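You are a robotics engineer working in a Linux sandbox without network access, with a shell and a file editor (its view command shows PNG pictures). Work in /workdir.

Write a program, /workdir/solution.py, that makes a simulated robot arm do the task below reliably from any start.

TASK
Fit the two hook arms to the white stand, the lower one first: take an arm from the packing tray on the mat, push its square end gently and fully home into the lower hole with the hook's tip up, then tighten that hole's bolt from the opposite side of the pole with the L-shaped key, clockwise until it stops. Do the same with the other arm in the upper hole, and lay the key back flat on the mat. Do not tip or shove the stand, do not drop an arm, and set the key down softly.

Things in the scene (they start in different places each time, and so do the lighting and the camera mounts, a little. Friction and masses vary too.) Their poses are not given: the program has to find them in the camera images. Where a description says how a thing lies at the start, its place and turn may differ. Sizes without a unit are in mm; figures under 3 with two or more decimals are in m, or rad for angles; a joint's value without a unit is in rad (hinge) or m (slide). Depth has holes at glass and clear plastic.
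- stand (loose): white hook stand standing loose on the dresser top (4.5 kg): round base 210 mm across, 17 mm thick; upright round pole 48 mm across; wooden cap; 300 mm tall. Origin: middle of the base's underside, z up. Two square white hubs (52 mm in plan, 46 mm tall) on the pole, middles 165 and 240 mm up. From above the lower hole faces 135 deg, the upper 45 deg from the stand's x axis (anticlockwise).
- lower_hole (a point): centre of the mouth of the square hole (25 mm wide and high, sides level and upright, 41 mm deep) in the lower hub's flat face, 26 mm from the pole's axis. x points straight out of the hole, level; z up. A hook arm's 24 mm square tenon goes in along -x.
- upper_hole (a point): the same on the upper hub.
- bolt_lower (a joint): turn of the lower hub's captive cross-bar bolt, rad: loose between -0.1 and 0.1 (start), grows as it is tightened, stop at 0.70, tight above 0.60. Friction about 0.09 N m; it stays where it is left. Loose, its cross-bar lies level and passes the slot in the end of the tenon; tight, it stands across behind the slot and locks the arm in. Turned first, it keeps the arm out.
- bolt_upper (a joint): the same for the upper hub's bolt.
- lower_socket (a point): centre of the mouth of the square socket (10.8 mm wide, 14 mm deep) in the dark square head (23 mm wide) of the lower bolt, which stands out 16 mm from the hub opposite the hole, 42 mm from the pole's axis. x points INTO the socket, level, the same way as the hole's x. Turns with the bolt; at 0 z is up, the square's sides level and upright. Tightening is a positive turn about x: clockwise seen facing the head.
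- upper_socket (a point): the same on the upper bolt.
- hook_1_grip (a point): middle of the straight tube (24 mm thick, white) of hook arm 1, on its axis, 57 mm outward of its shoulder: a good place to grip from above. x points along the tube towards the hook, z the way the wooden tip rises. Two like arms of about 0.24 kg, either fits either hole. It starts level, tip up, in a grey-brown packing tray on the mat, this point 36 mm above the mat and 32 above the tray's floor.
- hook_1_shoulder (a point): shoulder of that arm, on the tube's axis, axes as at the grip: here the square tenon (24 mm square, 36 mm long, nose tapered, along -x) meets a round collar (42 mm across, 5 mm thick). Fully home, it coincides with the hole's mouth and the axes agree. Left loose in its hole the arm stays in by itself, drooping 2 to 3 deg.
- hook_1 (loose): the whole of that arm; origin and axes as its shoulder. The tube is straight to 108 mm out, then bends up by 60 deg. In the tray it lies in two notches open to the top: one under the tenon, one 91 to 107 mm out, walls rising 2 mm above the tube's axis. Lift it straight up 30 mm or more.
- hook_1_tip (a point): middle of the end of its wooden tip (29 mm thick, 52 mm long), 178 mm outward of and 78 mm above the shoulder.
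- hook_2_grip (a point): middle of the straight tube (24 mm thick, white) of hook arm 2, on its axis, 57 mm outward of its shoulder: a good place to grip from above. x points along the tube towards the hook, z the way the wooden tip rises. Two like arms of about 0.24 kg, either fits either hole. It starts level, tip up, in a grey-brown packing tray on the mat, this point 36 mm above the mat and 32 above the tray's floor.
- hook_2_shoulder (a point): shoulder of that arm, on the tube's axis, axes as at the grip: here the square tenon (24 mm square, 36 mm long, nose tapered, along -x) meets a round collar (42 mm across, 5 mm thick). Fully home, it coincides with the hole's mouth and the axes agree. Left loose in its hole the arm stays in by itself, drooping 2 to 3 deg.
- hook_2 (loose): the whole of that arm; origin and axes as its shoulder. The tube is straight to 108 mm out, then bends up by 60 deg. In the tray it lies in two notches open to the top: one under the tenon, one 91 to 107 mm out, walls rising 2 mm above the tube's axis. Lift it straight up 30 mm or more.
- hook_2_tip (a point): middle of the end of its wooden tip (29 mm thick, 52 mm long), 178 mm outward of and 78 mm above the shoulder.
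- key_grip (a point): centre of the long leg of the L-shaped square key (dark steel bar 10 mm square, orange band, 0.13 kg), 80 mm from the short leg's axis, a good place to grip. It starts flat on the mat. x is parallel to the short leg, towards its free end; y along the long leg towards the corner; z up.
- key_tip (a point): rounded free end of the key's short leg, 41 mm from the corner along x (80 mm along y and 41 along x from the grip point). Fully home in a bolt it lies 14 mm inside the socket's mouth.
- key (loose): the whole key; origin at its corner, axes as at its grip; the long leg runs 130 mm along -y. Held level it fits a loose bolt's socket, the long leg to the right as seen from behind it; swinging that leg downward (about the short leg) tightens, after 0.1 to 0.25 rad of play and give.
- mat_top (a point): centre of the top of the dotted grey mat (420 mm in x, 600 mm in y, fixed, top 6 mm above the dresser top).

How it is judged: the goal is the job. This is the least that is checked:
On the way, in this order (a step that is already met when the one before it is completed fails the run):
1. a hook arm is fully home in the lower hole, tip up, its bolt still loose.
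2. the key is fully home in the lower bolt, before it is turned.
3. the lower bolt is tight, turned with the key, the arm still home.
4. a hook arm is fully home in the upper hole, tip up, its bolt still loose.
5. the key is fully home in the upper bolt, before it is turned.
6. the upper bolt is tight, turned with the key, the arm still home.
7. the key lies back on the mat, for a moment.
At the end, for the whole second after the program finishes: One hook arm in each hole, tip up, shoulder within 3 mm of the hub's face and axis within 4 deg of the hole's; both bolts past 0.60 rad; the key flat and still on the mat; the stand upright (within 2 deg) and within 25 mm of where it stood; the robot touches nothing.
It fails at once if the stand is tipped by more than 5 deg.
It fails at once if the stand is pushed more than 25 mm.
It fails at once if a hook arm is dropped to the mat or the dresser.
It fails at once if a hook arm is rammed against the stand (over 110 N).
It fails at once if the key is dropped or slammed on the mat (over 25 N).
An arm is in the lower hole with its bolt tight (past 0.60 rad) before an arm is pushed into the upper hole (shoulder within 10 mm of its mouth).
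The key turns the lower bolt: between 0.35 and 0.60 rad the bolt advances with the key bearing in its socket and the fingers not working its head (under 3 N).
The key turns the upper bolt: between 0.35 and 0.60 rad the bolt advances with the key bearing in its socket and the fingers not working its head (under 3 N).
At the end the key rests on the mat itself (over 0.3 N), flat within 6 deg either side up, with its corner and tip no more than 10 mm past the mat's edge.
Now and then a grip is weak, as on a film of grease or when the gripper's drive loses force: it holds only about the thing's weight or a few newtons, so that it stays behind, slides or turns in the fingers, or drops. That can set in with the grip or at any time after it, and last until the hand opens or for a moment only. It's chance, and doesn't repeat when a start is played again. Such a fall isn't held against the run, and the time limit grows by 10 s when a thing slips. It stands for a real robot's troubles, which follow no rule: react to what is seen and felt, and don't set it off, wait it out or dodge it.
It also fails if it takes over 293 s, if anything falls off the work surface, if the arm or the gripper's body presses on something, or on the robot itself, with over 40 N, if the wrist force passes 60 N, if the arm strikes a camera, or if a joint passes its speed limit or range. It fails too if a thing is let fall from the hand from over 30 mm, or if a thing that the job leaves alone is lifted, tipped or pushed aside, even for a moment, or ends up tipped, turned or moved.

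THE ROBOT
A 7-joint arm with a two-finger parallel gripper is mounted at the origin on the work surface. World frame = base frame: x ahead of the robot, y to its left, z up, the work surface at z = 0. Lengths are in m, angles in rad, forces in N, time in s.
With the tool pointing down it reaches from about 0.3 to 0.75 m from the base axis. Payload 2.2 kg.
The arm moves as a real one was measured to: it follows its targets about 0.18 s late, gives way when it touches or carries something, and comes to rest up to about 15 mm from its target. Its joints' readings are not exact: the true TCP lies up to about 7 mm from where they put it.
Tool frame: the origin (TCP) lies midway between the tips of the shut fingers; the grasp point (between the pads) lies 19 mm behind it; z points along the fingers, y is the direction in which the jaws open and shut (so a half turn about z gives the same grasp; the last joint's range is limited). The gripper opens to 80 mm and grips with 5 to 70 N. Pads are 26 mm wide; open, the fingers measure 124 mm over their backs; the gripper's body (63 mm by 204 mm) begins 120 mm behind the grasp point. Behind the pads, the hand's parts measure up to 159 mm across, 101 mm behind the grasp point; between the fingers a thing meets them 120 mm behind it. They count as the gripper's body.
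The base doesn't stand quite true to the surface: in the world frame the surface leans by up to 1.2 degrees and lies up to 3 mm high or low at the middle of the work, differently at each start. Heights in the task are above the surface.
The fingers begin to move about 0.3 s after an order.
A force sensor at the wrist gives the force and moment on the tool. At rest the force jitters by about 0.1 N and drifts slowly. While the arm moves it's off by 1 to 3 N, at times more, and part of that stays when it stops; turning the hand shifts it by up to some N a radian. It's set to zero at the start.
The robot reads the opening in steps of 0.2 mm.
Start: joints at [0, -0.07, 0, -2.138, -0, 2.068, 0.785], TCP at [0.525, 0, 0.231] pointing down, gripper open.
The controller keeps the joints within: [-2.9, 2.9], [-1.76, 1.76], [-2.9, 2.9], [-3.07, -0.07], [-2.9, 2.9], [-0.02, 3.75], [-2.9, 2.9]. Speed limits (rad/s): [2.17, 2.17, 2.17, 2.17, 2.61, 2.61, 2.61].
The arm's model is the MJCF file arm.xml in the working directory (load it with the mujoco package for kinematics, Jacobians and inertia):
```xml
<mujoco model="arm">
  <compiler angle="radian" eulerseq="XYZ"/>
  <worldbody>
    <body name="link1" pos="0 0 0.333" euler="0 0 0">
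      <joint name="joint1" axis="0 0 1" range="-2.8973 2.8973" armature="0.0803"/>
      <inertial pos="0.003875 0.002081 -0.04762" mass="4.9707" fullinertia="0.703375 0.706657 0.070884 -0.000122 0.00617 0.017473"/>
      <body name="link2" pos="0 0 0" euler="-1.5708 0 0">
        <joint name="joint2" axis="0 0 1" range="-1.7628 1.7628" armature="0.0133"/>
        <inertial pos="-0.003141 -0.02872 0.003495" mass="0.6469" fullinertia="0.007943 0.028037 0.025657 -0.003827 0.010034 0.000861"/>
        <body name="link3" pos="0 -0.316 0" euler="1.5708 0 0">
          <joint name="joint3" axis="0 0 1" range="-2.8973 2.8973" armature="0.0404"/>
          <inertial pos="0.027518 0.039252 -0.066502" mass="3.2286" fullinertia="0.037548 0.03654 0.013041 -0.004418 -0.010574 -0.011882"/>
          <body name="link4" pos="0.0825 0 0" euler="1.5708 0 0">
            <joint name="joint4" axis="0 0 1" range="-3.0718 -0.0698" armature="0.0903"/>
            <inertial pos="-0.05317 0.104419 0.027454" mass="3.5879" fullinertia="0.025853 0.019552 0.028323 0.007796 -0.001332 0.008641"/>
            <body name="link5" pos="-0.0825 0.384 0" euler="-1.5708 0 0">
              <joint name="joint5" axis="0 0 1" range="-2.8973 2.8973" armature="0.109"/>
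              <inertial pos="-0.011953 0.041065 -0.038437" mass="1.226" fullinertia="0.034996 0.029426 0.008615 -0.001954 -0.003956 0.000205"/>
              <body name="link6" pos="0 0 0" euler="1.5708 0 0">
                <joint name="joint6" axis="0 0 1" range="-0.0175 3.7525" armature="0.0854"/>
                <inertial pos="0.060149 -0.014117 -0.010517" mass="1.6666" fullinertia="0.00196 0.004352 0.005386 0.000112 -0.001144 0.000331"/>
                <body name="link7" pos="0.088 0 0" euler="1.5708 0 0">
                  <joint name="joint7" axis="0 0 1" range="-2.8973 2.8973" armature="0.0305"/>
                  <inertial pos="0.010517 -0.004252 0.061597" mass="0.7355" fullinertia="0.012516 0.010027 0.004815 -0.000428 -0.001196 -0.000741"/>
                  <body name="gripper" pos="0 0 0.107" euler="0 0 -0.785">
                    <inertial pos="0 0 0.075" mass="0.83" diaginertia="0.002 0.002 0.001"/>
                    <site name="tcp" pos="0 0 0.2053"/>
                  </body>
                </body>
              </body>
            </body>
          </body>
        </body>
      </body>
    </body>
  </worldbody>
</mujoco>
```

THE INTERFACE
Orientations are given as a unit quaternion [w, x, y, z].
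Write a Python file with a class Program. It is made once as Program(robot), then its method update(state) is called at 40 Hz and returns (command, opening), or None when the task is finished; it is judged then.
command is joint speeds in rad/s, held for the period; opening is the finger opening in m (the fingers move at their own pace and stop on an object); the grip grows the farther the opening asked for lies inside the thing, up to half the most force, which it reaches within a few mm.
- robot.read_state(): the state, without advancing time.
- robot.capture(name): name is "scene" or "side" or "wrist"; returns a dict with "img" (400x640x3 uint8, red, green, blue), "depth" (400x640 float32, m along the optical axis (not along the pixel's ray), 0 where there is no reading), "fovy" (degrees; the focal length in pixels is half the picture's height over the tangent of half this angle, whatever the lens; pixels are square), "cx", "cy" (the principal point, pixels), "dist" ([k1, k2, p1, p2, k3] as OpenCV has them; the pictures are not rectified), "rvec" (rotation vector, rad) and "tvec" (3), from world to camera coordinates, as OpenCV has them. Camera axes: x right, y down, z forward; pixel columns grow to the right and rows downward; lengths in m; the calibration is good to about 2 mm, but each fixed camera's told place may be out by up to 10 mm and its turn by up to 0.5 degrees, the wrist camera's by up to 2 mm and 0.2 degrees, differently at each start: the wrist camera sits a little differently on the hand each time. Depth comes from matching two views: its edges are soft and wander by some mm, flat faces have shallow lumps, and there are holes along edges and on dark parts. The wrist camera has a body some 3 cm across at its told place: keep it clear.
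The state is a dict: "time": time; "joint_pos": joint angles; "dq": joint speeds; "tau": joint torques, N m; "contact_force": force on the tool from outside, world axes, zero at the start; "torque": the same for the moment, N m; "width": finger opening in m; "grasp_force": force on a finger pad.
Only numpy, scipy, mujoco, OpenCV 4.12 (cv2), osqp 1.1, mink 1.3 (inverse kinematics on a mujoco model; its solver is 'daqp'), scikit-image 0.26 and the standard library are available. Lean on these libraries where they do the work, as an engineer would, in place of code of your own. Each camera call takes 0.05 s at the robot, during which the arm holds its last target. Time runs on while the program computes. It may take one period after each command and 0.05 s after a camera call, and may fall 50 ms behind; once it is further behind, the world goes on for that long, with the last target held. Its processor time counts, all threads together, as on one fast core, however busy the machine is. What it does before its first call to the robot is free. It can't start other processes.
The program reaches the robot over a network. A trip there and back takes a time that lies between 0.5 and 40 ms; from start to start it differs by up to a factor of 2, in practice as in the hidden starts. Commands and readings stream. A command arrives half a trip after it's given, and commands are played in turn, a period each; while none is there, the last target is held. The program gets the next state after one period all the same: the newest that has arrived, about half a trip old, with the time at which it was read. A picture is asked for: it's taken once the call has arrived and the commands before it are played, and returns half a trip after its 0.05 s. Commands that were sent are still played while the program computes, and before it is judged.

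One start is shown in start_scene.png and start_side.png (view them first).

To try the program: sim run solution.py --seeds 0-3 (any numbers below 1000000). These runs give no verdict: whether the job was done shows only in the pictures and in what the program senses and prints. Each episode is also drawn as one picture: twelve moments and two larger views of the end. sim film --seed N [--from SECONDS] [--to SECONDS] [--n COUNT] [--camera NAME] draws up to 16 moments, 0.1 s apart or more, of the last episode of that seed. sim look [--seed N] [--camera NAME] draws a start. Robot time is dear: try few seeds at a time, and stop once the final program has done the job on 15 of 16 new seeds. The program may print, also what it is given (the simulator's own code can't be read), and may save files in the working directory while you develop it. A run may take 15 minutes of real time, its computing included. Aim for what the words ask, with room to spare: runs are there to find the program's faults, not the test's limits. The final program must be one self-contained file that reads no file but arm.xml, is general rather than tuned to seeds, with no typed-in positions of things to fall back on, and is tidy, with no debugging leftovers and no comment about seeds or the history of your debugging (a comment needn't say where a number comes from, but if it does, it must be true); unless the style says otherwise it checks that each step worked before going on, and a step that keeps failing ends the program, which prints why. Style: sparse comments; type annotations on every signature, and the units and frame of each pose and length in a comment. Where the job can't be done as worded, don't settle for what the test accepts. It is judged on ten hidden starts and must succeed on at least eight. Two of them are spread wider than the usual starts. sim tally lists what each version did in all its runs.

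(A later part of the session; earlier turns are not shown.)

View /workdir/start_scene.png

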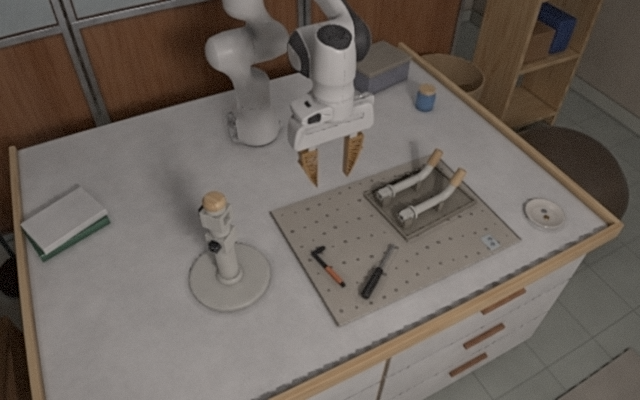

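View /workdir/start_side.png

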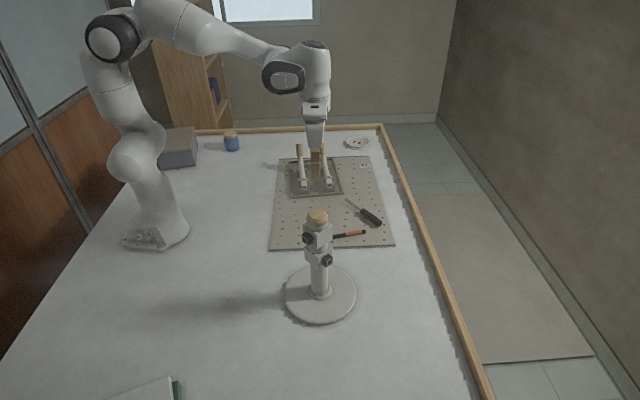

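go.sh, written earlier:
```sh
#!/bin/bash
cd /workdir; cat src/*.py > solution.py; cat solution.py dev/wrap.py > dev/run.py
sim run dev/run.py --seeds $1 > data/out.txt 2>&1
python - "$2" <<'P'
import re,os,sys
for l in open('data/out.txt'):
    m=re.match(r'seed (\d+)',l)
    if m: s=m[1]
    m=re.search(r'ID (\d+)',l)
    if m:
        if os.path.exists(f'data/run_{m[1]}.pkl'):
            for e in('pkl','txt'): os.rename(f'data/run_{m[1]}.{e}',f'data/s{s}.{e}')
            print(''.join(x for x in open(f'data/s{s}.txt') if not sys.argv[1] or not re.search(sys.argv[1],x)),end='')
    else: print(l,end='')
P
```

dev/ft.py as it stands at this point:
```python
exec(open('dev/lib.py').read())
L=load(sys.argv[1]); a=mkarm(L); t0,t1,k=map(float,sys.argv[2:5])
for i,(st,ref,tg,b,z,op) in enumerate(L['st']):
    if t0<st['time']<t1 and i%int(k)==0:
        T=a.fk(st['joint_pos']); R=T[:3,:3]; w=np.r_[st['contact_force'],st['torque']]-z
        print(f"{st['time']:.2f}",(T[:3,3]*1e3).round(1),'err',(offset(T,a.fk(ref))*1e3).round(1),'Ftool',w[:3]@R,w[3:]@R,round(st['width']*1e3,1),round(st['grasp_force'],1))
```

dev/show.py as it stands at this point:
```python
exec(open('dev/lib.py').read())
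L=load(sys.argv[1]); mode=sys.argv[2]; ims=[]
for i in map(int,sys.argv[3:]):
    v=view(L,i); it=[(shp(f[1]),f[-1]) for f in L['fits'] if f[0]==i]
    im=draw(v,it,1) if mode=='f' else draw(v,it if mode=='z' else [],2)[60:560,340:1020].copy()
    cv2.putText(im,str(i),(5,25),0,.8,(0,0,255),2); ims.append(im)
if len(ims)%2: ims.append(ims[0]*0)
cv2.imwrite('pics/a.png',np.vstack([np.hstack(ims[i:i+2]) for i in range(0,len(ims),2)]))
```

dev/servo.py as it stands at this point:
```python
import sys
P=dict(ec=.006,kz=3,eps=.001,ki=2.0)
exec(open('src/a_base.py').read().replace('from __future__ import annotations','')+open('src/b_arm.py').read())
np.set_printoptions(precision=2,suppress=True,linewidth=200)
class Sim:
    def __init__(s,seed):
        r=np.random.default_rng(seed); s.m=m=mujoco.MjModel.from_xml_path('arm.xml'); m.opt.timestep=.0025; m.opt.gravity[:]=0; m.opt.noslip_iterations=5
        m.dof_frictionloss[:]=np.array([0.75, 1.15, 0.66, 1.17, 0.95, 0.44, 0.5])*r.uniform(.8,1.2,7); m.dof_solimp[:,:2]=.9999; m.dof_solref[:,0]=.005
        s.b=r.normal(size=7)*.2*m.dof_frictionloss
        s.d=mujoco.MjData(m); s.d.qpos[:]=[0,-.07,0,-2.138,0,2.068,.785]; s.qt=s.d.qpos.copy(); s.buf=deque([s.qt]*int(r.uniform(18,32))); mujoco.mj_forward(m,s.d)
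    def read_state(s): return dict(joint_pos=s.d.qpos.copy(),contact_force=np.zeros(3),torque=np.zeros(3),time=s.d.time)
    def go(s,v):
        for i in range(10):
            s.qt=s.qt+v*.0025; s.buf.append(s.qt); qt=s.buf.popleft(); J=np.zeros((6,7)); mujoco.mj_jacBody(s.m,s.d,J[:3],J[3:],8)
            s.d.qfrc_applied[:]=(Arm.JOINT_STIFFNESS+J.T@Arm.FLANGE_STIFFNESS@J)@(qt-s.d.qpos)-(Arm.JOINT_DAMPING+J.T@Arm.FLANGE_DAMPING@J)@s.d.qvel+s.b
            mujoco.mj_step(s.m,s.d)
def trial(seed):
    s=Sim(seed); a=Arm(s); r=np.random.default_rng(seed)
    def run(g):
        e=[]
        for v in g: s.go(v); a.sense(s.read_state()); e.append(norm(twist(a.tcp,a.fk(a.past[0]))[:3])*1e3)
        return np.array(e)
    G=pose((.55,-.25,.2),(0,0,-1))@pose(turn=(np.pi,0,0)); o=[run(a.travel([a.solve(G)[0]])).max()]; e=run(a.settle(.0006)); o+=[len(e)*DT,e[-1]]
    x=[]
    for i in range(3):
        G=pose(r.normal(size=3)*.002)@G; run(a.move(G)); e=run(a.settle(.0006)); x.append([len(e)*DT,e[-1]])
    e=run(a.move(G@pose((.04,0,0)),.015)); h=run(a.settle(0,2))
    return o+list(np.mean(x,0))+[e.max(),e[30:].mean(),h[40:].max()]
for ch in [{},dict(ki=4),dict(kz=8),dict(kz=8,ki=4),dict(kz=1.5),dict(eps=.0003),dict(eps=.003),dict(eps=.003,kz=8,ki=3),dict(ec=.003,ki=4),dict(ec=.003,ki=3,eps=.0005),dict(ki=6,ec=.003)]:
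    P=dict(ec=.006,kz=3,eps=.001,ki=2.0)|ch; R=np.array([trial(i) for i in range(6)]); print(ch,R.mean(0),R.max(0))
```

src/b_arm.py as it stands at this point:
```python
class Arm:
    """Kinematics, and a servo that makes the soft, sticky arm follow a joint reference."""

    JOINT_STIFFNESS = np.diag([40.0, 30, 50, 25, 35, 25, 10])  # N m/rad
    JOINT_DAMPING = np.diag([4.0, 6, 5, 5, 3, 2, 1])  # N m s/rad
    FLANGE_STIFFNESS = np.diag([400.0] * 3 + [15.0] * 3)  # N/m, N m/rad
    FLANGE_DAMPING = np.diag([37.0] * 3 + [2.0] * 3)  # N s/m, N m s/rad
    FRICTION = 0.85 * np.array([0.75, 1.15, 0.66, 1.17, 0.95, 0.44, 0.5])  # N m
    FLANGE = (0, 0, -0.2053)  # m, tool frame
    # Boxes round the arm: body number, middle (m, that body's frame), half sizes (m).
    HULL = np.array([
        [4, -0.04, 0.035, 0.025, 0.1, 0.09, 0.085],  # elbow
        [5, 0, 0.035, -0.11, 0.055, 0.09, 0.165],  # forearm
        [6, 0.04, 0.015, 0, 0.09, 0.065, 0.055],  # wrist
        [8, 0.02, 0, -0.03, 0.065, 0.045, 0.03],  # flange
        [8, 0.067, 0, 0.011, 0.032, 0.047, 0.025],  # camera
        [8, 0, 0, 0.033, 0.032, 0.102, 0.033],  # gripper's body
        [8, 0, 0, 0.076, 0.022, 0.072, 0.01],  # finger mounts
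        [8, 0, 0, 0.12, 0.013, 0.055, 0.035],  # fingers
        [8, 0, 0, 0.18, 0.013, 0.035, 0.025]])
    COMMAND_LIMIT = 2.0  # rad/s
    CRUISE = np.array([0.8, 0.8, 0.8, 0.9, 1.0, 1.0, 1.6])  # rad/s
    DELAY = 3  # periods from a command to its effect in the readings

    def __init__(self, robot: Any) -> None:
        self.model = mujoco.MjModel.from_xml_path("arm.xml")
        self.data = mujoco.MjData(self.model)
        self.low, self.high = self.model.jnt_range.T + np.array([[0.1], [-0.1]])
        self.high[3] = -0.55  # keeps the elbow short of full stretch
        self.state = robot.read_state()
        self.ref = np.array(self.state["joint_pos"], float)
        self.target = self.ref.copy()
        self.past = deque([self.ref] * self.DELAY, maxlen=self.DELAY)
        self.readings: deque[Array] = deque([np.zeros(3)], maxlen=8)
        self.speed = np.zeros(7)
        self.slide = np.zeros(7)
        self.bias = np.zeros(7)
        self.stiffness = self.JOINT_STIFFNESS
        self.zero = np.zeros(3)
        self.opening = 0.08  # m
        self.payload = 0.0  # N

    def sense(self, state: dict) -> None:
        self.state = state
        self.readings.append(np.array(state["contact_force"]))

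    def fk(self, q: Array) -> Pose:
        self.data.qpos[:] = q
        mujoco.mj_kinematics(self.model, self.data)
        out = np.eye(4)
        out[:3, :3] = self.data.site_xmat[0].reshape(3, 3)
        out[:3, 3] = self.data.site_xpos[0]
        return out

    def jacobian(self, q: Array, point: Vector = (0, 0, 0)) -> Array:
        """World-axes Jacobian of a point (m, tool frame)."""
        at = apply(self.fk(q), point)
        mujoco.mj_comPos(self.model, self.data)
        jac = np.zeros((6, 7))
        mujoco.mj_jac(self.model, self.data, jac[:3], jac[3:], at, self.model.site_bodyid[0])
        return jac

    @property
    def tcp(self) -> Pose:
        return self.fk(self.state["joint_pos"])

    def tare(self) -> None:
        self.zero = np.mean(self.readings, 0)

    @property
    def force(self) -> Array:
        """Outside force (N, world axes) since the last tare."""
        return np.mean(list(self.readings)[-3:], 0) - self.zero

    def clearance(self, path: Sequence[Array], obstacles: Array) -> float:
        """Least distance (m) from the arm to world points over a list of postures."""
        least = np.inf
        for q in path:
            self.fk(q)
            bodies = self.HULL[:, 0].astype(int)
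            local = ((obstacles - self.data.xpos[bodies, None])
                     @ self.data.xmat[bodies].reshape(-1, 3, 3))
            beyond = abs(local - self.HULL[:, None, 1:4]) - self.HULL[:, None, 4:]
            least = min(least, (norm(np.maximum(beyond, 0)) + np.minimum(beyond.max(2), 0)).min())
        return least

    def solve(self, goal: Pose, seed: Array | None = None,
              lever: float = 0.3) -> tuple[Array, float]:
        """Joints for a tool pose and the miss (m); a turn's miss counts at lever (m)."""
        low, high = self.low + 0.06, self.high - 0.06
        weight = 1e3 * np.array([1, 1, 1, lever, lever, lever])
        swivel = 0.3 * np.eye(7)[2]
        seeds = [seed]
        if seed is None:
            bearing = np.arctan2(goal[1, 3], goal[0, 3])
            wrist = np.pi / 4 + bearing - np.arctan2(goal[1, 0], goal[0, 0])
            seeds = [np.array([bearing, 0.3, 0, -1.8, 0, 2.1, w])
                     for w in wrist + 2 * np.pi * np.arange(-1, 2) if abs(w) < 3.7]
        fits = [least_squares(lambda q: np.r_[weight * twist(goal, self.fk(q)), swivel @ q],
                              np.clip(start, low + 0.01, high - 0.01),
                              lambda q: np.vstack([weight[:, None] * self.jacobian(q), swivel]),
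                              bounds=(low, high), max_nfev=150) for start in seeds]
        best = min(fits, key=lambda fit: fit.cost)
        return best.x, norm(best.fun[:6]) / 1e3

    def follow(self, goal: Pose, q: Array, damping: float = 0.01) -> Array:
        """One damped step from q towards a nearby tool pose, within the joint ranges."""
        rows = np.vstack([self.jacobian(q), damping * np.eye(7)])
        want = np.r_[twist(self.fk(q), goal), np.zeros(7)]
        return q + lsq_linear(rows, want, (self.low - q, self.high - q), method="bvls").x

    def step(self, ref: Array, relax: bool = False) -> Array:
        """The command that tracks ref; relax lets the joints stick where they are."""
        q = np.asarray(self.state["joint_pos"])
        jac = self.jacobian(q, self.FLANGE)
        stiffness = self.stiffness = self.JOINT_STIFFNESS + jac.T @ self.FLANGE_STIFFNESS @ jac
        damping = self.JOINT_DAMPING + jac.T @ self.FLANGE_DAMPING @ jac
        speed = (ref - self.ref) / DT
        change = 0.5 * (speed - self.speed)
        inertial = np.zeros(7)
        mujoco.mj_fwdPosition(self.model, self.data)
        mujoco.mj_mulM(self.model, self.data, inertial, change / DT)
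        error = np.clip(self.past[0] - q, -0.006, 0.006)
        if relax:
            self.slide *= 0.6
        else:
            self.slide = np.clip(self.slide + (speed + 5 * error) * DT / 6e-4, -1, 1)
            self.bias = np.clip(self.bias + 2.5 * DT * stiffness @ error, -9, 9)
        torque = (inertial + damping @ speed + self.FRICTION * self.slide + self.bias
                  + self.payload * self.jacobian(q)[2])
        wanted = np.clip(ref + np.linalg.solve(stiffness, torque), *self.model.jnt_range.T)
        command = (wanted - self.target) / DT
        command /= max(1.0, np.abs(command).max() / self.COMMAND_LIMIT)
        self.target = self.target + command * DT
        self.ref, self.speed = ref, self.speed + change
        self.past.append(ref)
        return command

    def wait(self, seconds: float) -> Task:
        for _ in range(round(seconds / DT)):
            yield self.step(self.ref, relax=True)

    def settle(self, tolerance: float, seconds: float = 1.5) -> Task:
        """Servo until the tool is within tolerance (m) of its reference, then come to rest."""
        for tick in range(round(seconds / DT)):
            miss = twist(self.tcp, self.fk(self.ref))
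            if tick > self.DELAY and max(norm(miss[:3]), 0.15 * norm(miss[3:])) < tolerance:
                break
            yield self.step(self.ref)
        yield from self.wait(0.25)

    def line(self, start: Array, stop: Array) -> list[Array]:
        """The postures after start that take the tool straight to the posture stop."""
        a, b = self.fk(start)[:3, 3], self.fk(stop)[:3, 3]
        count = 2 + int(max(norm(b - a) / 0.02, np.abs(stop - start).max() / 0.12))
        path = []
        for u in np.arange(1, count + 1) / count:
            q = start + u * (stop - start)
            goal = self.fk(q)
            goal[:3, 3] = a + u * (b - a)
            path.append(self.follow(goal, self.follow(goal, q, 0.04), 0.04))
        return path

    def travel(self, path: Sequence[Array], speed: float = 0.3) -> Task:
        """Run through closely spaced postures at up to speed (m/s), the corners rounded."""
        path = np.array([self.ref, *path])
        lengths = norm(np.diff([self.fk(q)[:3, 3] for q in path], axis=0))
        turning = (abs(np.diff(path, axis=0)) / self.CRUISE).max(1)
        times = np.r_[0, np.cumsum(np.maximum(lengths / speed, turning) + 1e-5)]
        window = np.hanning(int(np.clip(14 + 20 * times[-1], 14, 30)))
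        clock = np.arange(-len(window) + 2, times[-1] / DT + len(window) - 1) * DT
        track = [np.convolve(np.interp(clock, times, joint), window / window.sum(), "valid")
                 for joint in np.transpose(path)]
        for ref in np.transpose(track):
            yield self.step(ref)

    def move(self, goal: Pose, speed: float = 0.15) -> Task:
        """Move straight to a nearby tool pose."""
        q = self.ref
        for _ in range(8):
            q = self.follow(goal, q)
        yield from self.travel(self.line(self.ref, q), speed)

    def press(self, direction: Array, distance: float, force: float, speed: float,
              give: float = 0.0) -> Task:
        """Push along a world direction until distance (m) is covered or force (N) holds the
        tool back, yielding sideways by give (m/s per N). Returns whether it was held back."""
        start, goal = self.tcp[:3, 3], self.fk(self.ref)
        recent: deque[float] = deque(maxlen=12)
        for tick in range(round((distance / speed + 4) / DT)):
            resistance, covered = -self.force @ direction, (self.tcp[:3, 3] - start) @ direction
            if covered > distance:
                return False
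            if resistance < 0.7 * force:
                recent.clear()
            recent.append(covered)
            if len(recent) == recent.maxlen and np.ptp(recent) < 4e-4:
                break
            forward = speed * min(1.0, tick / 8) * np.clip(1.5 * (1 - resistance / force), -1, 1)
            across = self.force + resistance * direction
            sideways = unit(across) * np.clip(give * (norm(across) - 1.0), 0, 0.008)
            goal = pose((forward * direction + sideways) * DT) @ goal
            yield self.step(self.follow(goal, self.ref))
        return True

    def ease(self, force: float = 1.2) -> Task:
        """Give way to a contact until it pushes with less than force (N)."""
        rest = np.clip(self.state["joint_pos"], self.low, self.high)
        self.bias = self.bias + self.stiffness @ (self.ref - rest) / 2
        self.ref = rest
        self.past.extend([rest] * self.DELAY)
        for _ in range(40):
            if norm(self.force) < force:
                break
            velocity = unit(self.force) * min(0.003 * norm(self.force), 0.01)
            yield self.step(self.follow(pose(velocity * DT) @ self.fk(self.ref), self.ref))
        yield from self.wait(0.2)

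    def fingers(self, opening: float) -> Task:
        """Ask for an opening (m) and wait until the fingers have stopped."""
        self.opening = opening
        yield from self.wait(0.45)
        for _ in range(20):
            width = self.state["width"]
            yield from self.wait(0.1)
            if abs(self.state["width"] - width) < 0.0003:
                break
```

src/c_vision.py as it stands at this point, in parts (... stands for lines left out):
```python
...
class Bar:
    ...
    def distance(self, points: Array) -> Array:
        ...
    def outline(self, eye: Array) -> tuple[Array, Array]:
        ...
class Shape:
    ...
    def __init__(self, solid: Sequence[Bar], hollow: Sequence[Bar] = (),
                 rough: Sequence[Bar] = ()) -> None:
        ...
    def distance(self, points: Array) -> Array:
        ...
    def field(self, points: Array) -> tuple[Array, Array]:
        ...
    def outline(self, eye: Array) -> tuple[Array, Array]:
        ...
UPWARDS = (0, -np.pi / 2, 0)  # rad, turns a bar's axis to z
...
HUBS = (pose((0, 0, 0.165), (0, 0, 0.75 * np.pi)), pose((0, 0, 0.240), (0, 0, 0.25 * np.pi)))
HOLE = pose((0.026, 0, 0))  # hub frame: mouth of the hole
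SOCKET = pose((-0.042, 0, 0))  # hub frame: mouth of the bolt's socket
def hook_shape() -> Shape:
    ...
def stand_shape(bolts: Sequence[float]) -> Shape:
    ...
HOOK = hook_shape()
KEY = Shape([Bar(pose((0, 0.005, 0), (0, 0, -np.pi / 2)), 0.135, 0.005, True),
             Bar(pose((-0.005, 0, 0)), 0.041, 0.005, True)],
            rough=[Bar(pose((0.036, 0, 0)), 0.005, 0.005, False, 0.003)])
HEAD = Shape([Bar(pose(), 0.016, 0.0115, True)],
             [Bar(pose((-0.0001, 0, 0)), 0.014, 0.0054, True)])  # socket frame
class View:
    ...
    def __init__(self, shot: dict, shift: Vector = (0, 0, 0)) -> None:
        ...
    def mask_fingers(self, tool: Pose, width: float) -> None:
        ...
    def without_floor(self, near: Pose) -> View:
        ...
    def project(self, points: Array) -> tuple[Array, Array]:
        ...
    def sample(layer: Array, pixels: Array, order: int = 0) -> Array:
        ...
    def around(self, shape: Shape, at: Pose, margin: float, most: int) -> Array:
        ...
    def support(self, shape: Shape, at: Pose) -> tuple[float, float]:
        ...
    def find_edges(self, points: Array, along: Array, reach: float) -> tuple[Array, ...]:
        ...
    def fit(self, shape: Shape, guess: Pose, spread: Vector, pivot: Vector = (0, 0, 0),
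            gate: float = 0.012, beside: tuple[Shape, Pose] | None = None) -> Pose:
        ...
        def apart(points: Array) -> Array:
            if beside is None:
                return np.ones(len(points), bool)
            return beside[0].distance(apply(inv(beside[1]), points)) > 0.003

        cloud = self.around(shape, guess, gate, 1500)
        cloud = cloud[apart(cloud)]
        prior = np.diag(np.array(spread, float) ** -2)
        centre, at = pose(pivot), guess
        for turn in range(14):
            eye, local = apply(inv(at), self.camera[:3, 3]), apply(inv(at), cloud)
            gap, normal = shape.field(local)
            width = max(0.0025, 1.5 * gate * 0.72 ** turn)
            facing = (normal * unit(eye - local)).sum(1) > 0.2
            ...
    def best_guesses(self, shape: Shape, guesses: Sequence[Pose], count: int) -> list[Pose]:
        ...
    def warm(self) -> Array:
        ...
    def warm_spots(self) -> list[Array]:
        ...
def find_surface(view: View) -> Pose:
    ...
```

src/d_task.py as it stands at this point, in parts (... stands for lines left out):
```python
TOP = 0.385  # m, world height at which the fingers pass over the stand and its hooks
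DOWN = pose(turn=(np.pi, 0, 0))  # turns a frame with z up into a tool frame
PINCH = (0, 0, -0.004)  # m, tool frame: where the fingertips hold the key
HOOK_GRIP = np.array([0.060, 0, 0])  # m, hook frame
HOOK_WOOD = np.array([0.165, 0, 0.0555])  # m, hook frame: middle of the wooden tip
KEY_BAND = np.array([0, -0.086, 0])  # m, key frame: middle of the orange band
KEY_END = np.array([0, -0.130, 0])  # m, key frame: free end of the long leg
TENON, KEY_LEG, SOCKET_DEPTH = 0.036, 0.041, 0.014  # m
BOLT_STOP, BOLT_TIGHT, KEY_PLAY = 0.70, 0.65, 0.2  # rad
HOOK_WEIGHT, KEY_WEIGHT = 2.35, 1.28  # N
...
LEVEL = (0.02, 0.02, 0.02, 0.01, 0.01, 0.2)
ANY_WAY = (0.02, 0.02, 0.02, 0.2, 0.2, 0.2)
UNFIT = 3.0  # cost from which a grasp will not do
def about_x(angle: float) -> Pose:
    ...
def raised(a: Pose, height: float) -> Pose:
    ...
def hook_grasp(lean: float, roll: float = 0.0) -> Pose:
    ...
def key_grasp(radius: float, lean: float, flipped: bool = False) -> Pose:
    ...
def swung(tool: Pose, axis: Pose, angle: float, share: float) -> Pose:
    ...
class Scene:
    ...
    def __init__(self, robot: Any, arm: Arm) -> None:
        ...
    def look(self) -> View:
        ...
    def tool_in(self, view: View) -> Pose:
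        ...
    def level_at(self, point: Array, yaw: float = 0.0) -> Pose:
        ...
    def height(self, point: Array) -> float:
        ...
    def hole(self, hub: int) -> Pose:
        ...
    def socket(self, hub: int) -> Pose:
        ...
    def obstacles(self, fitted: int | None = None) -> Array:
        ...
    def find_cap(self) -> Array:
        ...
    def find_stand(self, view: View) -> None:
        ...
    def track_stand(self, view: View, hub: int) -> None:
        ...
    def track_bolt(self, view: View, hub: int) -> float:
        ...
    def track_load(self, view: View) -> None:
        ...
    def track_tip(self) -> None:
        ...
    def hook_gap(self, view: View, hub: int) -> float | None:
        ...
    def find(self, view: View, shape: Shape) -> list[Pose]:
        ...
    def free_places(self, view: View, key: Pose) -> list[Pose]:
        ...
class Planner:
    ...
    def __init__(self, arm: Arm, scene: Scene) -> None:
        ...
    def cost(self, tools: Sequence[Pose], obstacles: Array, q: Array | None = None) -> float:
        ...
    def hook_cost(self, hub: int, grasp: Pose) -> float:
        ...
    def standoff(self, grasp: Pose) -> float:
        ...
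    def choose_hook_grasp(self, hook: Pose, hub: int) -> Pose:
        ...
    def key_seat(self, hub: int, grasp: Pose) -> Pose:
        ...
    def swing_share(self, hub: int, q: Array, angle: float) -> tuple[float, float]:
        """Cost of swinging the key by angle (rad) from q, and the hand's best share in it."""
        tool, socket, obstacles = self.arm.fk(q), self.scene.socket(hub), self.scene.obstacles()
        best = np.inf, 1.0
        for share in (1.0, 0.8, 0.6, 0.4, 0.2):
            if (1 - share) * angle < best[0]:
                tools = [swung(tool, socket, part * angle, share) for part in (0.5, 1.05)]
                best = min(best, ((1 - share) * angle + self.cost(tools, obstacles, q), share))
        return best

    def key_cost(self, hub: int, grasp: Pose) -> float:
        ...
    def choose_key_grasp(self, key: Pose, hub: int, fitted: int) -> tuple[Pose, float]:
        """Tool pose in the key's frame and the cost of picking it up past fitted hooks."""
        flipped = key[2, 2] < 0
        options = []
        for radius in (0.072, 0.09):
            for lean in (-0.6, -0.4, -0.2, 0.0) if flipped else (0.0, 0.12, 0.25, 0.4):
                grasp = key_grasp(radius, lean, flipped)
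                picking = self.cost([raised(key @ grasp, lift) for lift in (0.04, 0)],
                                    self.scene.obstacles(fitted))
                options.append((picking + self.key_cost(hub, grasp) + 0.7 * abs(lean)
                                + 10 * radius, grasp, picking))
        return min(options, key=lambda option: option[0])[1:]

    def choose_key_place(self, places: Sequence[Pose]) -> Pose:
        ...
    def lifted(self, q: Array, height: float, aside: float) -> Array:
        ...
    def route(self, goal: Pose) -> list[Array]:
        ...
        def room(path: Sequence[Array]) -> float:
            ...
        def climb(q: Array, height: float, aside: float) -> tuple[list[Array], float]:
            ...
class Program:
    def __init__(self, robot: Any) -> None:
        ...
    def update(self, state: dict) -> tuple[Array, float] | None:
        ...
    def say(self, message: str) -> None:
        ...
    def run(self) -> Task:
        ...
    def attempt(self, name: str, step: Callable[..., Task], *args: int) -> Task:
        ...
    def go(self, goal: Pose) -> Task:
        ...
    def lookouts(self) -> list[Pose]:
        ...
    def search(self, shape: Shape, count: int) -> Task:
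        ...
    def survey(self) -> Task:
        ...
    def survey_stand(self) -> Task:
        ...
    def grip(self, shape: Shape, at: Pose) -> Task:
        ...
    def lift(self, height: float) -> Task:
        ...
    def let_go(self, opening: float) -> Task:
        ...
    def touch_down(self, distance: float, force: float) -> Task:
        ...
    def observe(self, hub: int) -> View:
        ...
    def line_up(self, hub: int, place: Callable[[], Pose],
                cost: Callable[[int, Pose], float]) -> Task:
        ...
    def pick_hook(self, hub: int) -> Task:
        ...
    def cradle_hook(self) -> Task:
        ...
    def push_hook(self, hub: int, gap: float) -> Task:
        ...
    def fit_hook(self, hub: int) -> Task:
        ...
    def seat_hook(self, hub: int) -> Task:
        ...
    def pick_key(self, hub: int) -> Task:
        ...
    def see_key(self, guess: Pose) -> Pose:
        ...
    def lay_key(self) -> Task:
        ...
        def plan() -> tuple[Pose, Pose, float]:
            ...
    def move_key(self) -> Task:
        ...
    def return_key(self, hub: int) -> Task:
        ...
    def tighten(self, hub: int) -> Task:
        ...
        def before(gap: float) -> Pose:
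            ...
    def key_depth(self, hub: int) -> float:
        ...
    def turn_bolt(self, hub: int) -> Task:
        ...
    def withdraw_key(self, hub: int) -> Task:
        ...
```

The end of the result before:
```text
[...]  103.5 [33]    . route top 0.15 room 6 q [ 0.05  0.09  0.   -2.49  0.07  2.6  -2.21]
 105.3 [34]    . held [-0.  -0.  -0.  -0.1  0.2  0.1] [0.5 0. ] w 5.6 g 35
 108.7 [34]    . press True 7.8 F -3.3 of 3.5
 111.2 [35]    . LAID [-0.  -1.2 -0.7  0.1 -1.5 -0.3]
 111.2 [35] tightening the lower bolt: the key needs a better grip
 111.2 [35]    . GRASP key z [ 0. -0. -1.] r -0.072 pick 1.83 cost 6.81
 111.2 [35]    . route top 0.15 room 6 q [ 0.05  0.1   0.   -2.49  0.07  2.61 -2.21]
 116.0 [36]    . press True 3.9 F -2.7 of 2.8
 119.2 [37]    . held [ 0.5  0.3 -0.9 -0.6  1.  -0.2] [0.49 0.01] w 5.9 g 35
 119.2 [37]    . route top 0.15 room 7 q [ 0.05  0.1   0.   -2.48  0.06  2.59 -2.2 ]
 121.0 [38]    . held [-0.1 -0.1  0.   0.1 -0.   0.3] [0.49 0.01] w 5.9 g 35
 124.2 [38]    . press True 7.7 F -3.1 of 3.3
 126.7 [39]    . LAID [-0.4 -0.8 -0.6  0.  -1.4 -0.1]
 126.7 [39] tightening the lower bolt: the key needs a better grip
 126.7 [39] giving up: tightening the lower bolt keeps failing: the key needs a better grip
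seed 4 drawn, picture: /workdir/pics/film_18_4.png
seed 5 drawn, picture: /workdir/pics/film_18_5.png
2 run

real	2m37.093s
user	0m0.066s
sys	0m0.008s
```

```bash
cd /workdir; cat >> dev/lib.py <<'E'
class Replay:
    def __init__(s,L): s.L=L; s.i=0
    def read_state(s): return s.L['st'][0][0]
    def capture(s,n):
        c=s.L['shots'][s.i][0]; s.i+=1; return dict(c,depth=(c['depth']/1e4).astype('f4'))
def mkscene(L):
    r=Replay(L); a=Arm(r); s=Scene(r,a); s.hooks=s.find(s.look(),HOOK); s.cradles=list(s.hooks); key=s.find(s.look(),KEY)[0]; pl=s.free_places(s.look(),key); s.find_stand(s.look())
    return a,s,Planner(a,s),key,pl
def parts(a,q,obs):
    H=a.HULL; o=[]
    for i in range(len(H)): a.HULL=H[i:i+1]; o.append(int(a.clearance([q],obs)*1e3))
    a.HULL=H; return o
E
cat > dev/t5.py <<'E'
exec(open('dev/lib.py').read()); ims=[]
for sd in (4,5):
    L=load(sd); a,s,p,key,pl=mkscene(L); s.fitted=1
    for rad,lean in((.072,0),(.09,0),(.09,.12),(.11,.25)):
      g=key_grasp(rad,lean); seat=p.key_seat(0,g); q,e=a.solve(seat@pose((-.035,0,0))@g); q,e2=a.solve(seat@g,q); print(rad,lean,round(e*1e3),round(e2*1e3),q,parts(a,q,s.obstacles()))
      for sh in (1,.8,.6,.5,.4,.2):
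        qq,e=a.solve(swung(a.fk(q),s.socket(0),.945,sh),q); print('   ',sh,round(e*1e3),qq,parts(a,qq,s.obstacles()))
    for X in (key,p.choose_key_place(pl)):
        q=a.solve(X@key_grasp(.072,.25))[0]
        for h in(0,.06,.12,.18): print(h,parts(a,p.lifted(q,h,0),s.obstacles(2)))
    v=view(L,4); im=draw(v,[(KEY,X),(HOOK,s.hole(0)),(HOOK,s.hole(1))],1)
    for u in v.project(np.array([x[:3,3] for x in pl]))[0]: cv2.circle(im,tuple(u.astype(int)),1,(0,0,255),-1)
    ims.append(im)
L=load(4)
for i in (25,36):
    v=view(L,i); f=[f for f in L['fits'] if f[0]==i][0]; print(v.support(KEY,f[-1])); ims.append(draw(v,[(KEY,f[-1])],2)[150:550,350:990])
cv2.imwrite('pics/a.png',np.vstack([np.hstack(ims[i:i+2]) for i in range(0,len(ims),2)]))
E
python dev/t5.py
```

View /workdir/pics/a.png

```text
0.072 0 0 0 [ 0.04  0.85 -0.76 -1.16  0.54  1.81  2.74] [181, 110, 123, 66, 30, 13, 23, 32, 35]
    1 75 [ 0.18  1.6  -1.65 -0.61  0.83  1.25  2.74] [56, 68, 121, 65, 29, 51, 45, 0, -12]
    0.8 52 [ 0.13  1.6  -1.78 -0.61  1.09  1.24  2.74] [64, 65, 105, 49, 13, 45, 43, 5, -7]
    0.6 27 [ 0.07  1.6  -1.9  -0.61  1.34  1.22  2.74] [64, 62, 91, 35, 0, 41, 39, 13, 1]
    0.5 15 [ 0.04  1.6  -1.95 -0.61  1.46  1.22  2.74] [61, 61, 86, 30, 4, 38, 38, 16, 10]
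    0.4 3 [ 0.01  1.6  -1.99 -0.61  1.56  1.21  2.74] [58, 60, 83, 31, 3, 34, 36, 19, 18]
    0.2 0 [ 0.11  1.04 -0.92 -1.09  0.59  1.74  2.74] [135, 63, 71, 23, -4, 10, 17, 12, 17]
0.09 0 0 0 [ 0.06  0.93 -0.85 -1.06  0.65  1.75  2.74] [162, 115, 123, 68, 31, 31, 41, 50, 52]
    1 81 [ 0.18  1.6  -1.61 -0.61  0.81  1.27  2.74] [53, 67, 122, 69, 35, 57, 48, 6, -11]
    0.8 57 [ 0.14  1.6  -1.74 -0.61  1.07  1.27  2.74] [60, 63, 102, 50, 19, 51, 47, 13, 0]
    0.6 32 [ 0.09  1.6  -1.84 -0.62  1.3   1.26  2.74] [62, 60, 86, 33, 5, 46, 47, 21, 7]
    0.5 20 [ 0.07  1.6  -1.88 -0.63  1.4   1.26  2.74] [61, 59, 78, 26, 4, 43, 46, 24, 15]
    0.4 7 [ 0.04  1.6  -1.91 -0.64  1.5   1.26  2.74] [58, 58, 72, 22, 0, 41, 44, 28, 24]
    0.2 0 [ 0.11  1.11 -0.97 -1.04  0.66  1.72  2.74] [120, 52, 59, 11, -4, 21, 27, 25, 29]
0.09 0.12 0 0 [-0.06  0.74 -0.57 -1.25  0.5   1.94  2.74] [203, 95, 112, 57, 21, 14, 24, 38, 50]
    1 66 [ 0.16  1.6  -1.7  -0.61  0.98  1.27  2.74] [58, 65, 110, 57, 25, 53, 48, 11, -4]
    0.8 42 [ 0.1   1.6  -1.81 -0.61  1.22  1.26  2.74] [63, 61, 92, 40, 10, 48, 48, 18, 5]
    0.6 17 [ 0.06  1.6  -1.89 -0.63  1.43  1.26  2.74] [61, 59, 78, 25, 2, 43, 45, 25, 18]
    0.5 4 [ 0.04  1.6  -1.92 -0.65  1.53  1.26  2.74] [58, 58, 72, 23, 0, 41, 44, 30, 27]
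    0.4 0 [ 0.12  1.26 -1.18 -0.88  0.83  1.57  2.74] [100, 60, 65, 20, -4, 31, 36, 29, 29]
    0.2 0 [ 0.04  0.91 -0.72 -1.23  0.51  1.91  2.74] [159, 38, 54, 3, -4, 5, 14, 19, 27]
0.11 0.25 0 0 [-0.23  0.66 -0.31 -1.34  0.44  2.08  2.74] [225, 77, 98, 44, 9, 15, 27, 44, 65]
    1 57 [ 0.14  1.6  -1.73 -0.63  1.12  1.3   2.74] [59, 61, 96, 50, 21, 57, 53, 24, 3]
    0.8 32 [ 0.11  1.6  -1.8  -0.66  1.32  1.3   2.74] [61, 58, 77, 33, 8, 52, 52, 32, 17]
    0.6 6 [ 0.06  1.6  -1.85 -0.68  1.51  1.31  2.74] [57, 50, 60, 22, 5, 47, 52, 42, 35]
    0.5 0 [ 0.12  1.29 -1.18 -0.88  0.89  1.6   2.74] [94, 46, 51, 10, 0, 39, 45, 42, 39]
    0.4 0 [ 0.1   1.07 -0.89 -1.09  0.65  1.8   2.74] [123, 35, 44, 2, -4, 25, 35, 37, 39]
    0.2 0 [-0.11  0.79 -0.47 -1.36  0.43  2.09  2.74] [184, 9, 31, -2, -4, -2, 11, 21, 37]
0 [316, 84, 86, 109, 109, 73, 95, 81, 101]
0.06 [352, 96, 105, 108, 106, 70, 114, 95, 103]
0.12 [388, 128, 147, 125, 109, 79, 108, 128, 121]
0.18 [411, 175, 197, 163, 135, 105, 124, 136, 154]
0 [316, 84, 86, 109, 109, 73, 95, 81, 101]
0.06 [352, 96, 105, 108, 106, 70, 114, 95, 103]
0.12 [388, 128, 147, 125, 109, 79, 108, 128, 121]
0.18 [411, 175, 197, 163, 135, 105, 124, 136, 154]
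0.072 0 0 0 [-0.04  0.83 -0.56 -1.11  0.43  1.84  2.74] [183, 109, 123, 66, 30, 13, 23, 32, 35]
    1 73 [ 0.23  1.56 -1.52 -0.61  0.71  1.32  2.74] [60, 84, 126, 70, 34, 55, 49, 1, -10]
    0.8 51 [ 0.19  1.53 -1.55 -0.61  0.88  1.33  2.74] [70, 85, 107, 52, 16, 48, 45, 7, -8]
    0.6 28 [ 0.14  1.48 -1.52 -0.61  0.98  1.36  2.74] [80, 86, 92, 36, 1, 42, 40, 14, 2]
    0.5 16 [ 0.11  1.45 -1.46 -0.61  1.    1.38  2.74] [85, 80, 86, 30, 2, 38, 38, 16, 9]
    0.4 4 [ 0.07  1.4  -1.38 -0.61  0.98  1.41  2.74] [90, 76, 83, 29, 2, 33, 35, 19, 17]
    0.2 0 [ 0.06  1.01 -0.75 -1.04  0.47  1.78  2.74] [136, 62, 71, 23, -4, 10, 17, 12, 17]
0.09 0 2 0 [-0.    0.9  -0.65 -1.02  0.52  1.78  2.74] [164, 113, 123, 68, 31, 31, 41, 50, 52]
    1 78 [ 0.24  1.6  -1.58 -0.61  0.8   1.32  2.74] [58, 79, 129, 75, 42, 63, 53, 10, -6]
    0.8 56 [ 0.19  1.59 -1.66 -0.61  1.    1.32  2.74] [66, 76, 107, 55, 24, 56, 52, 17, 1]
    0.6 32 [ 0.15  1.54 -1.64 -0.61  1.12  1.35  2.74] [73, 78, 88, 36, 9, 49, 50, 23, 9]
    0.5 20 [ 0.12  1.51 -1.59 -0.61  1.13  1.37  2.74] [77, 73, 79, 27, 2, 46, 48, 26, 16]
    0.4 8 [ 0.09  1.46 -1.49 -0.61  1.11  1.4   2.74] [82, 66, 72, 21, -1, 42, 44, 29, 23]
    0.2 0 [ 0.07  1.07 -0.8  -0.99  0.54  1.76  2.74] [121, 51, 59, 11, -4, 21, 27, 25, 29]
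0.09 0.12 0 0 [-0.16  0.74 -0.36 -1.2   0.38  1.95  2.74] [205, 95, 112, 57, 21, 14, 24, 38, 50]
    1 65 [ 0.21  1.59 -1.64 -0.61  0.93  1.32  2.74] [64, 77, 116, 63, 31, 59, 53, 15, 0]
    0.8 41 [ 0.16  1.56 -1.66 -0.61  1.09  1.33  2.74] [72, 77, 96, 44, 14, 52, 52, 22, 6]
    0.6 17 [ 0.11  1.5  -1.57 -0.61  1.13  1.38  2.74] [79, 72, 79, 25, 3, 45, 47, 27, 18]
    0.5 5 [ 0.08  1.45 -1.46 -0.61  1.1   1.41  2.74] [84, 65, 72, 21, 0, 41, 44, 30, 26]
    0.4 0 [ 0.09  1.22 -1.   -0.83  0.7   1.62  2.74] [97, 60, 65, 20, -4, 31, 36, 29, 29]
    0.2 0 [-0.03  0.89 -0.55 -1.18  0.4   1.94  2.74] [161, 37, 54, 3, -4, 5, 14, 19, 27]
0.11 0.25 0 0 [-0.34  0.68 -0.1  -1.29  0.33  2.08  2.74] [225, 77, 98, 44, 9, 15, 27, 44, 65]
    1 55 [ 0.19  1.6  -1.7  -0.61  1.11  1.34  2.74] [65, 70, 102, 56, 25, 62, 58, 28, 2]
    0.8 30 [ 0.13  1.6  -1.79 -0.61  1.33  1.33  2.74] [67, 64, 80, 37, 10, 56, 56, 36, 18]
    0.6 6 [ 0.08  1.5  -1.57 -0.61  1.26  1.41  2.74] [76, 54, 61, 22, 5, 48, 52, 42, 35]
    0.5 0 [ 0.1   1.24 -1.01 -0.82  0.75  1.64  2.74] [92, 46, 51, 10, 0, 39, 45, 42, 39]
    0.4 0 [ 0.05  1.05 -0.72 -1.04  0.53  1.83  2.74] [124, 34, 44, 2, -4, 25, 35, 37, 39]
    0.2 0 [-0.19  0.81 -0.3  -1.3   0.32  2.1   2.74] [183, 8, 31, -2, -4, -2, 11, 21, 37]
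0 [337, 42, 41, 44, 47, 0, 54, 40, 57]
0.06 [382, 81, 81, 49, 43, -7, 34, 57, 57]
0.12 [427, 122, 136, 90, 60, 7, 27, 46, 84]
0.18 [456, 167, 191, 143, 109, 66, 59, 57, 74]
0 [369, 105, 103, 79, 133, 47, 80, 25, 38]
0.06 [423, 141, 130, 88, 124, 37, 67, 65, 39]
0.12 [483, 190, 177, 127, 132, 47, 57, 73, 79]
0.18 [489, 190, 225, 180, 165, 98, 94, 70, 86]
(np.float64(0.46153846153846156), np.float64(0.05325443786982249))
(np.float64(0.8786127167630058), np.float64(0.12138728323699421))
```

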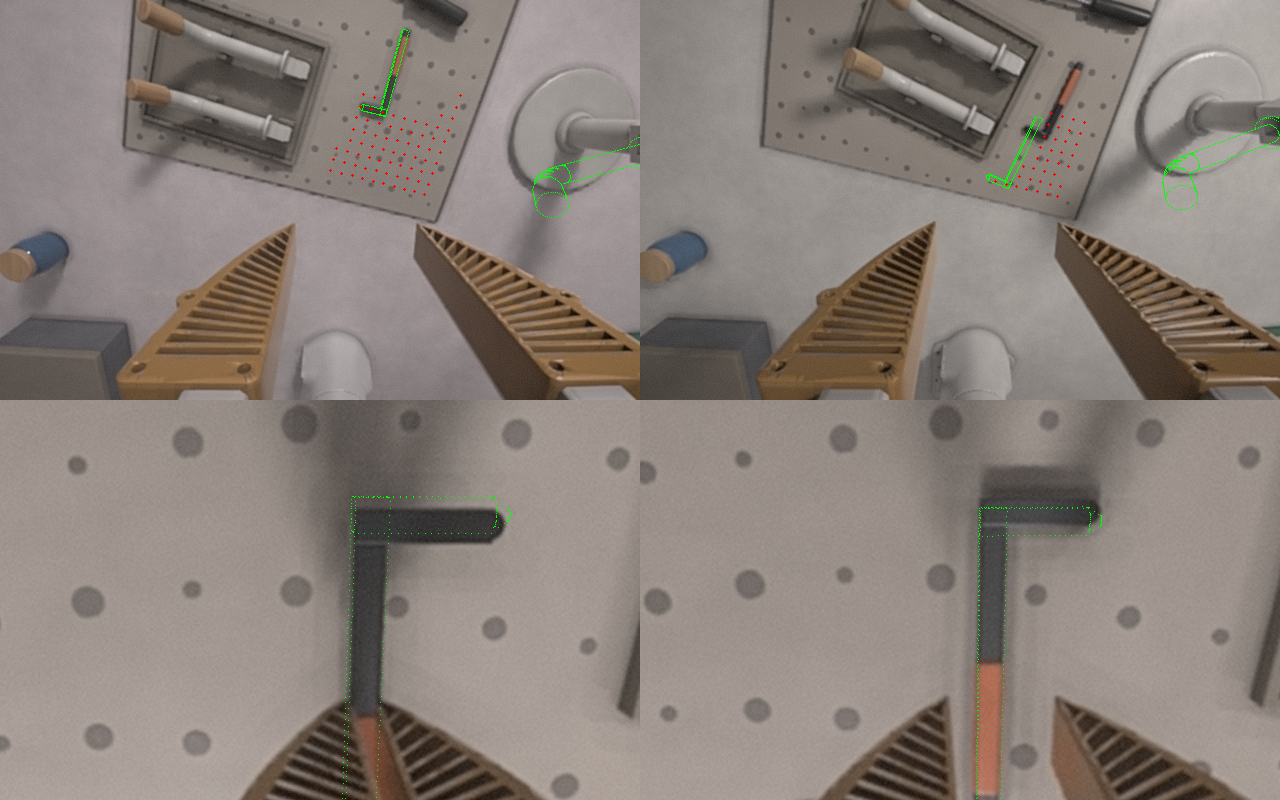

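```bash
cd /workdir; python - <<'E'
def rep(f,*ps):
    s=open(f).read()
    for a,b in zip(ps[::2],ps[1::2]):
        assert a in s,a; s=s.replace(a,b)
    open(f,'w').write(s)
rep('src/b_arm.py','[8, 0.067, 0, 0.011, 0.032, 0.047, 0.025]','[8, 0.082, -0.022, 0.02, 0.02, 0.02, 0.02]','self.low + 0.06, self.high - 0.06','self.low + 0.03, self.high - 0.03',
'''        [8, 0.02, 0, -0.03, 0.065, 0.045, 0.03],  # flange
''','''        [8, 0, 0, -0.03, 0.045, 0.045, 0.03],  # flange
        [8, 0.065, 0, -0.025, 0.023, 0.032, 0.02],
''')
rep('src/c_vision.py','facing = (normal * unit(eye - local)).sum(1) > 0.2','facing = ((normal * unit(eye - local)).sum(1) > 0.2) | ((gap > 0) & (turn < 7))')
rep('src/d_task.py','(1.0, 0.8, 0.6, 0.4, 0.2)','(1.0, 0.85, 0.7, 0.55, 0.4, 0.3, 0.2, 0.1)','for radius in (0.072, 0.09)','for radius in (0.072, 0.085, 0.1)')
E
cat > dev/rep.py <<'E'
def rep(f,*ps):
    s=open(f).read()
    for a,b in zip(ps[::2],ps[1::2]):
        assert a in s,a; s=s.replace(a,b)
    open(f,'w').write(s)
E
cat > dev/t6.py <<'E'
exec(open('dev/lib.py').read()); r=np.random.default_rng(0)
L=load(4)
for i in (17,25,26):
    v=view(L,i); f=[f for f in L['fits'] if f[0]==i][0]; sp=(0.001, 0.004, 0.003, 0.1, 0.03, 0.02)
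    X=v.fit(KEY,f[2],sp,(0,-.072,0),.01); print(fmt(inv(f[2])@X),v.support(KEY,X))
    print(np.abs([fmt(inv(X)@v.fit(KEY,X@pose(r.uniform(-1,1,3)*(.002,.006,.005)),sp,(0,-.072,0),.01)) for k in range(15)]).max(0))
E
python dev/t6.py; time dev/go.sh 4 'route'
```

```text
[ 0.62  1.   -0.33  0.   -0.03 -0.57] (np.float64(0.5207100591715976), np.float64(0.005917159763313609))
[0.02 0.04 0.05 0.09 0.12 0.15]
[ 0.42 -3.89  0.02  0.14  1.06 -0.56] (np.float64(0.4970414201183432), np.float64(0.023668639053254437))
[0.02 0.04 0.04 0.13 0.23 0.16]
[ 0.46 -3.89  0.03  0.11  1.01 -0.57] (np.float64(0.4911242603550296), np.float64(0.023668639053254437))
[0.04 0.06 0.1  0.17 0.28 0.25]
seed 4: ran (126.25 s, 11.03 s of it while the program computed)
  peaks (forces smoothed over 0.04 s; joint_speed as a share of its limit): {'wrist_N': 11.99, 'joint_speed': 0.62}
  printed:
   2.1 [2]    . find [array([466.3, 231.1,  46. ,  -0.4,   0.5,  86.8]), array([565.6, 225.4,  46.2,  -1.1,  -0. ,  86.2])]
   2.1 [3]    . find [array([537.1,  52.1,  15.2,  -0.4,  -0.2,  89.9])]
   2.1 [4] finding the parts: ok
   5.4 [5]    . STAND [ 581.6 -291.1    3.9   -0.9    0.2  -14.8]
   5.4 [5] finding the stand: ok
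   5.4 [5]    . place 72 [537.1  52.1  15.2  -0.4  -0.2  89.9]
   5.4 [5]    . GRASP key z [ 0. -0. -1.] r -0.085 pick 0.00 cost 0.91
   5.4 [5]    . GRASP hook z [-0.3   0.   -0.96] cost 0.00
  15.4 [7]    . held [-0.6 -0.2 -0.3 -1.2 -0.3  0. ] [0.4 0. ] w 21.1 g 35
  19.9 [10]    . held [-0.3  0.  -0.   1.8 -0.   0.1] [0.4 0. ] w 21.1 g 35
  22.7 [13]    . held [-0.2  0.  -0.   0.1 -0.   0. ] [0.4 0. ] w 21.1 g 35
  26.4 [13]    . press True 44.9 F -7.1 of 7.3
  27.2 [14]    . collar -0.4 kin -0.5
  29.2 [14] fitting the lower arm: ok
  29.2 [15]    . collar 0.8 kin 19.1
  29.2 [15]    . SEAT [ 1.3 -0.4  0.1 -0.3  3.1 -0.2]
  29.2 [15] checking that the lower arm is home: ok
  29.2 [15]    . GRASP key z [ 0. -0. -1.] r -0.085 pick 0.00 cost 0.93
  38.3 [16]    . press True 3.4 F -2.6 of 2.9
  41.4 [17]    . held [ 0.1  0.2 -0.6 -0.3 -0.7 -0.1] [0.56 0.02] w 7.5 g 35
  47.4 [18]    . held [ 0.2 -0.1 -0.1 -0.  -0.3  0. ] [0.57 0.02] w 7.5 g 35
  47.4 [18]    . BOLT 0.194 key [-22.2  -5.8   2.5  -0.4  -0.9  -0.7] F [ 3.82 -3.33  1.7 ]
  47.4 [18] tightening the lower bolt: the key turned in the fingers
  47.4 [19]    . held [-0.   0.   0.  -0.1  0.3 -0. ] [0.56 0.03] w 7.5 g 35
  53.3 [20]    . held [ 0.1  0.1  0.1  0.1 -0.1 -0.2] [0.56 0.02] w 7.5 g 35
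  57.3 [20]    . press True 8.9 F -3.2 of 3.3
  59.8 [21]    . LAID [-0.8 -1.3 -2.6 -0.  -0.3  0.2]
  59.8 [21] tightening the lower bolt: the key needs a better grip
  59.8 [21]    . GRASP key z [ 0.   -0.12 -0.99] r -0.072 pick 0.00 cost 0.90
  65.7 [22]    . press True 4.0 F -2.4 of 2.6
  68.8 [23]    . held [ 0.1  0.6 -0.5 -0.3 -0.6  0. ] [0.51 0.01] w 7.5 g 35
  74.9 [24]    . held [ 0.1 -0.1 -0.   0.3  0.4 -0. ] [0.51 0.01] w 7.5 g 35
  74.9 [24]    . BOLT 0.422 key [-21.8  -4.    1.8  11.4   0.7  -1. ] F [ 4.15 -4.29  1.59]
  74.9 [24] tightening the lower bolt: the key turned in the fingers
  74.9 [25]    . held [-0.  -0.  -0.1 -0.2 -0.3  0.2] [0.5  0.01] w 7.5 g 35
  80.9 [26]    . held [-0.   0.1  0.1 -0.1 -0.3 -0.2] [0.51 0.01] w 7.5 g 35
  84.6 [26]    . press True 8.6 F -3.1 of 3.2
  87.2 [27]    . LAID [-0.6 -1.6 -2.  -0.1 -0.4  0.7]
  87.2 [27] tightening the lower bolt: the key needs a better grip
  87.2 [27]    . GRASP key z [ 0.   -0.39 -0.92] r -0.085 pick 0.00 cost 0.50
  92.8 [28]    . press True 5.8 F -2.6 of 2.9
  96.0 [29]    . held [-0.1  0.6 -0.6 -0.   1.2  0. ] [0.55 0.  ] w 7.1 g 35
 102.7 [30]    . held [ 0.3 -0.1  0.   0.   0.3 -0.2] [0.56 0.  ] w 7.1 g 35
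 102.7 [30]    . BOLT 0.419 key [-22.1  -4.5   2.3  24.1   0.5  -0. ] F [ 0.39 -0.14 -1.55]
 105.4 [31]    . held [-0.  -0.   0.   0.1  0.  -0.1] [0.56 0.01] w 7.1 g 35
 107.7 [31]    . press True 13.6 F -4.1 of 4.5
 108.3 [32]    . held [-1.4 -0.   0.4  0.2 -0.7  1.2] [0.54 0.01] w 7.1 g 35
 108.3 [32]    . BOLT 0.285 key [ 5.2  0.7 -0.4 24.3 -0.8  0.3] F [-2.42 -0.83 -0.12]
 110.8 [32]    . press False 36.0 F -0.1 of 0.8
 111.1 [32] tightening the lower bolt: the key went only 5 mm in
 111.1 [33]    . held [ 1.4  0.  -0.5 -0.4  0.4 -1. ] [0.55 0.01] w 7.1 g 35
 117.9 [34]    . held [-0.2  0.2  0.  -0.1 -0.2 -0. ] [0.55 0.01] w 7.1 g 35
 122.1 [34]    . press True 8.7 F -3.2 of 3.3
 124.7 [35]    . LAID [ 0.2 -1.4 -1.4 -0.2 -1.1 -0.7]
 124.7 [35] tightening the lower bolt: the key needs a better grip
 124.7 [35] giving up: tightening the lower bolt keeps failing: the key needs a better grip
seed 4 drawn, picture: /workdir/pics/film_19_4.png
1 run

real	2m28.720s
user	0m0.057s
sys	0m0.022s
```

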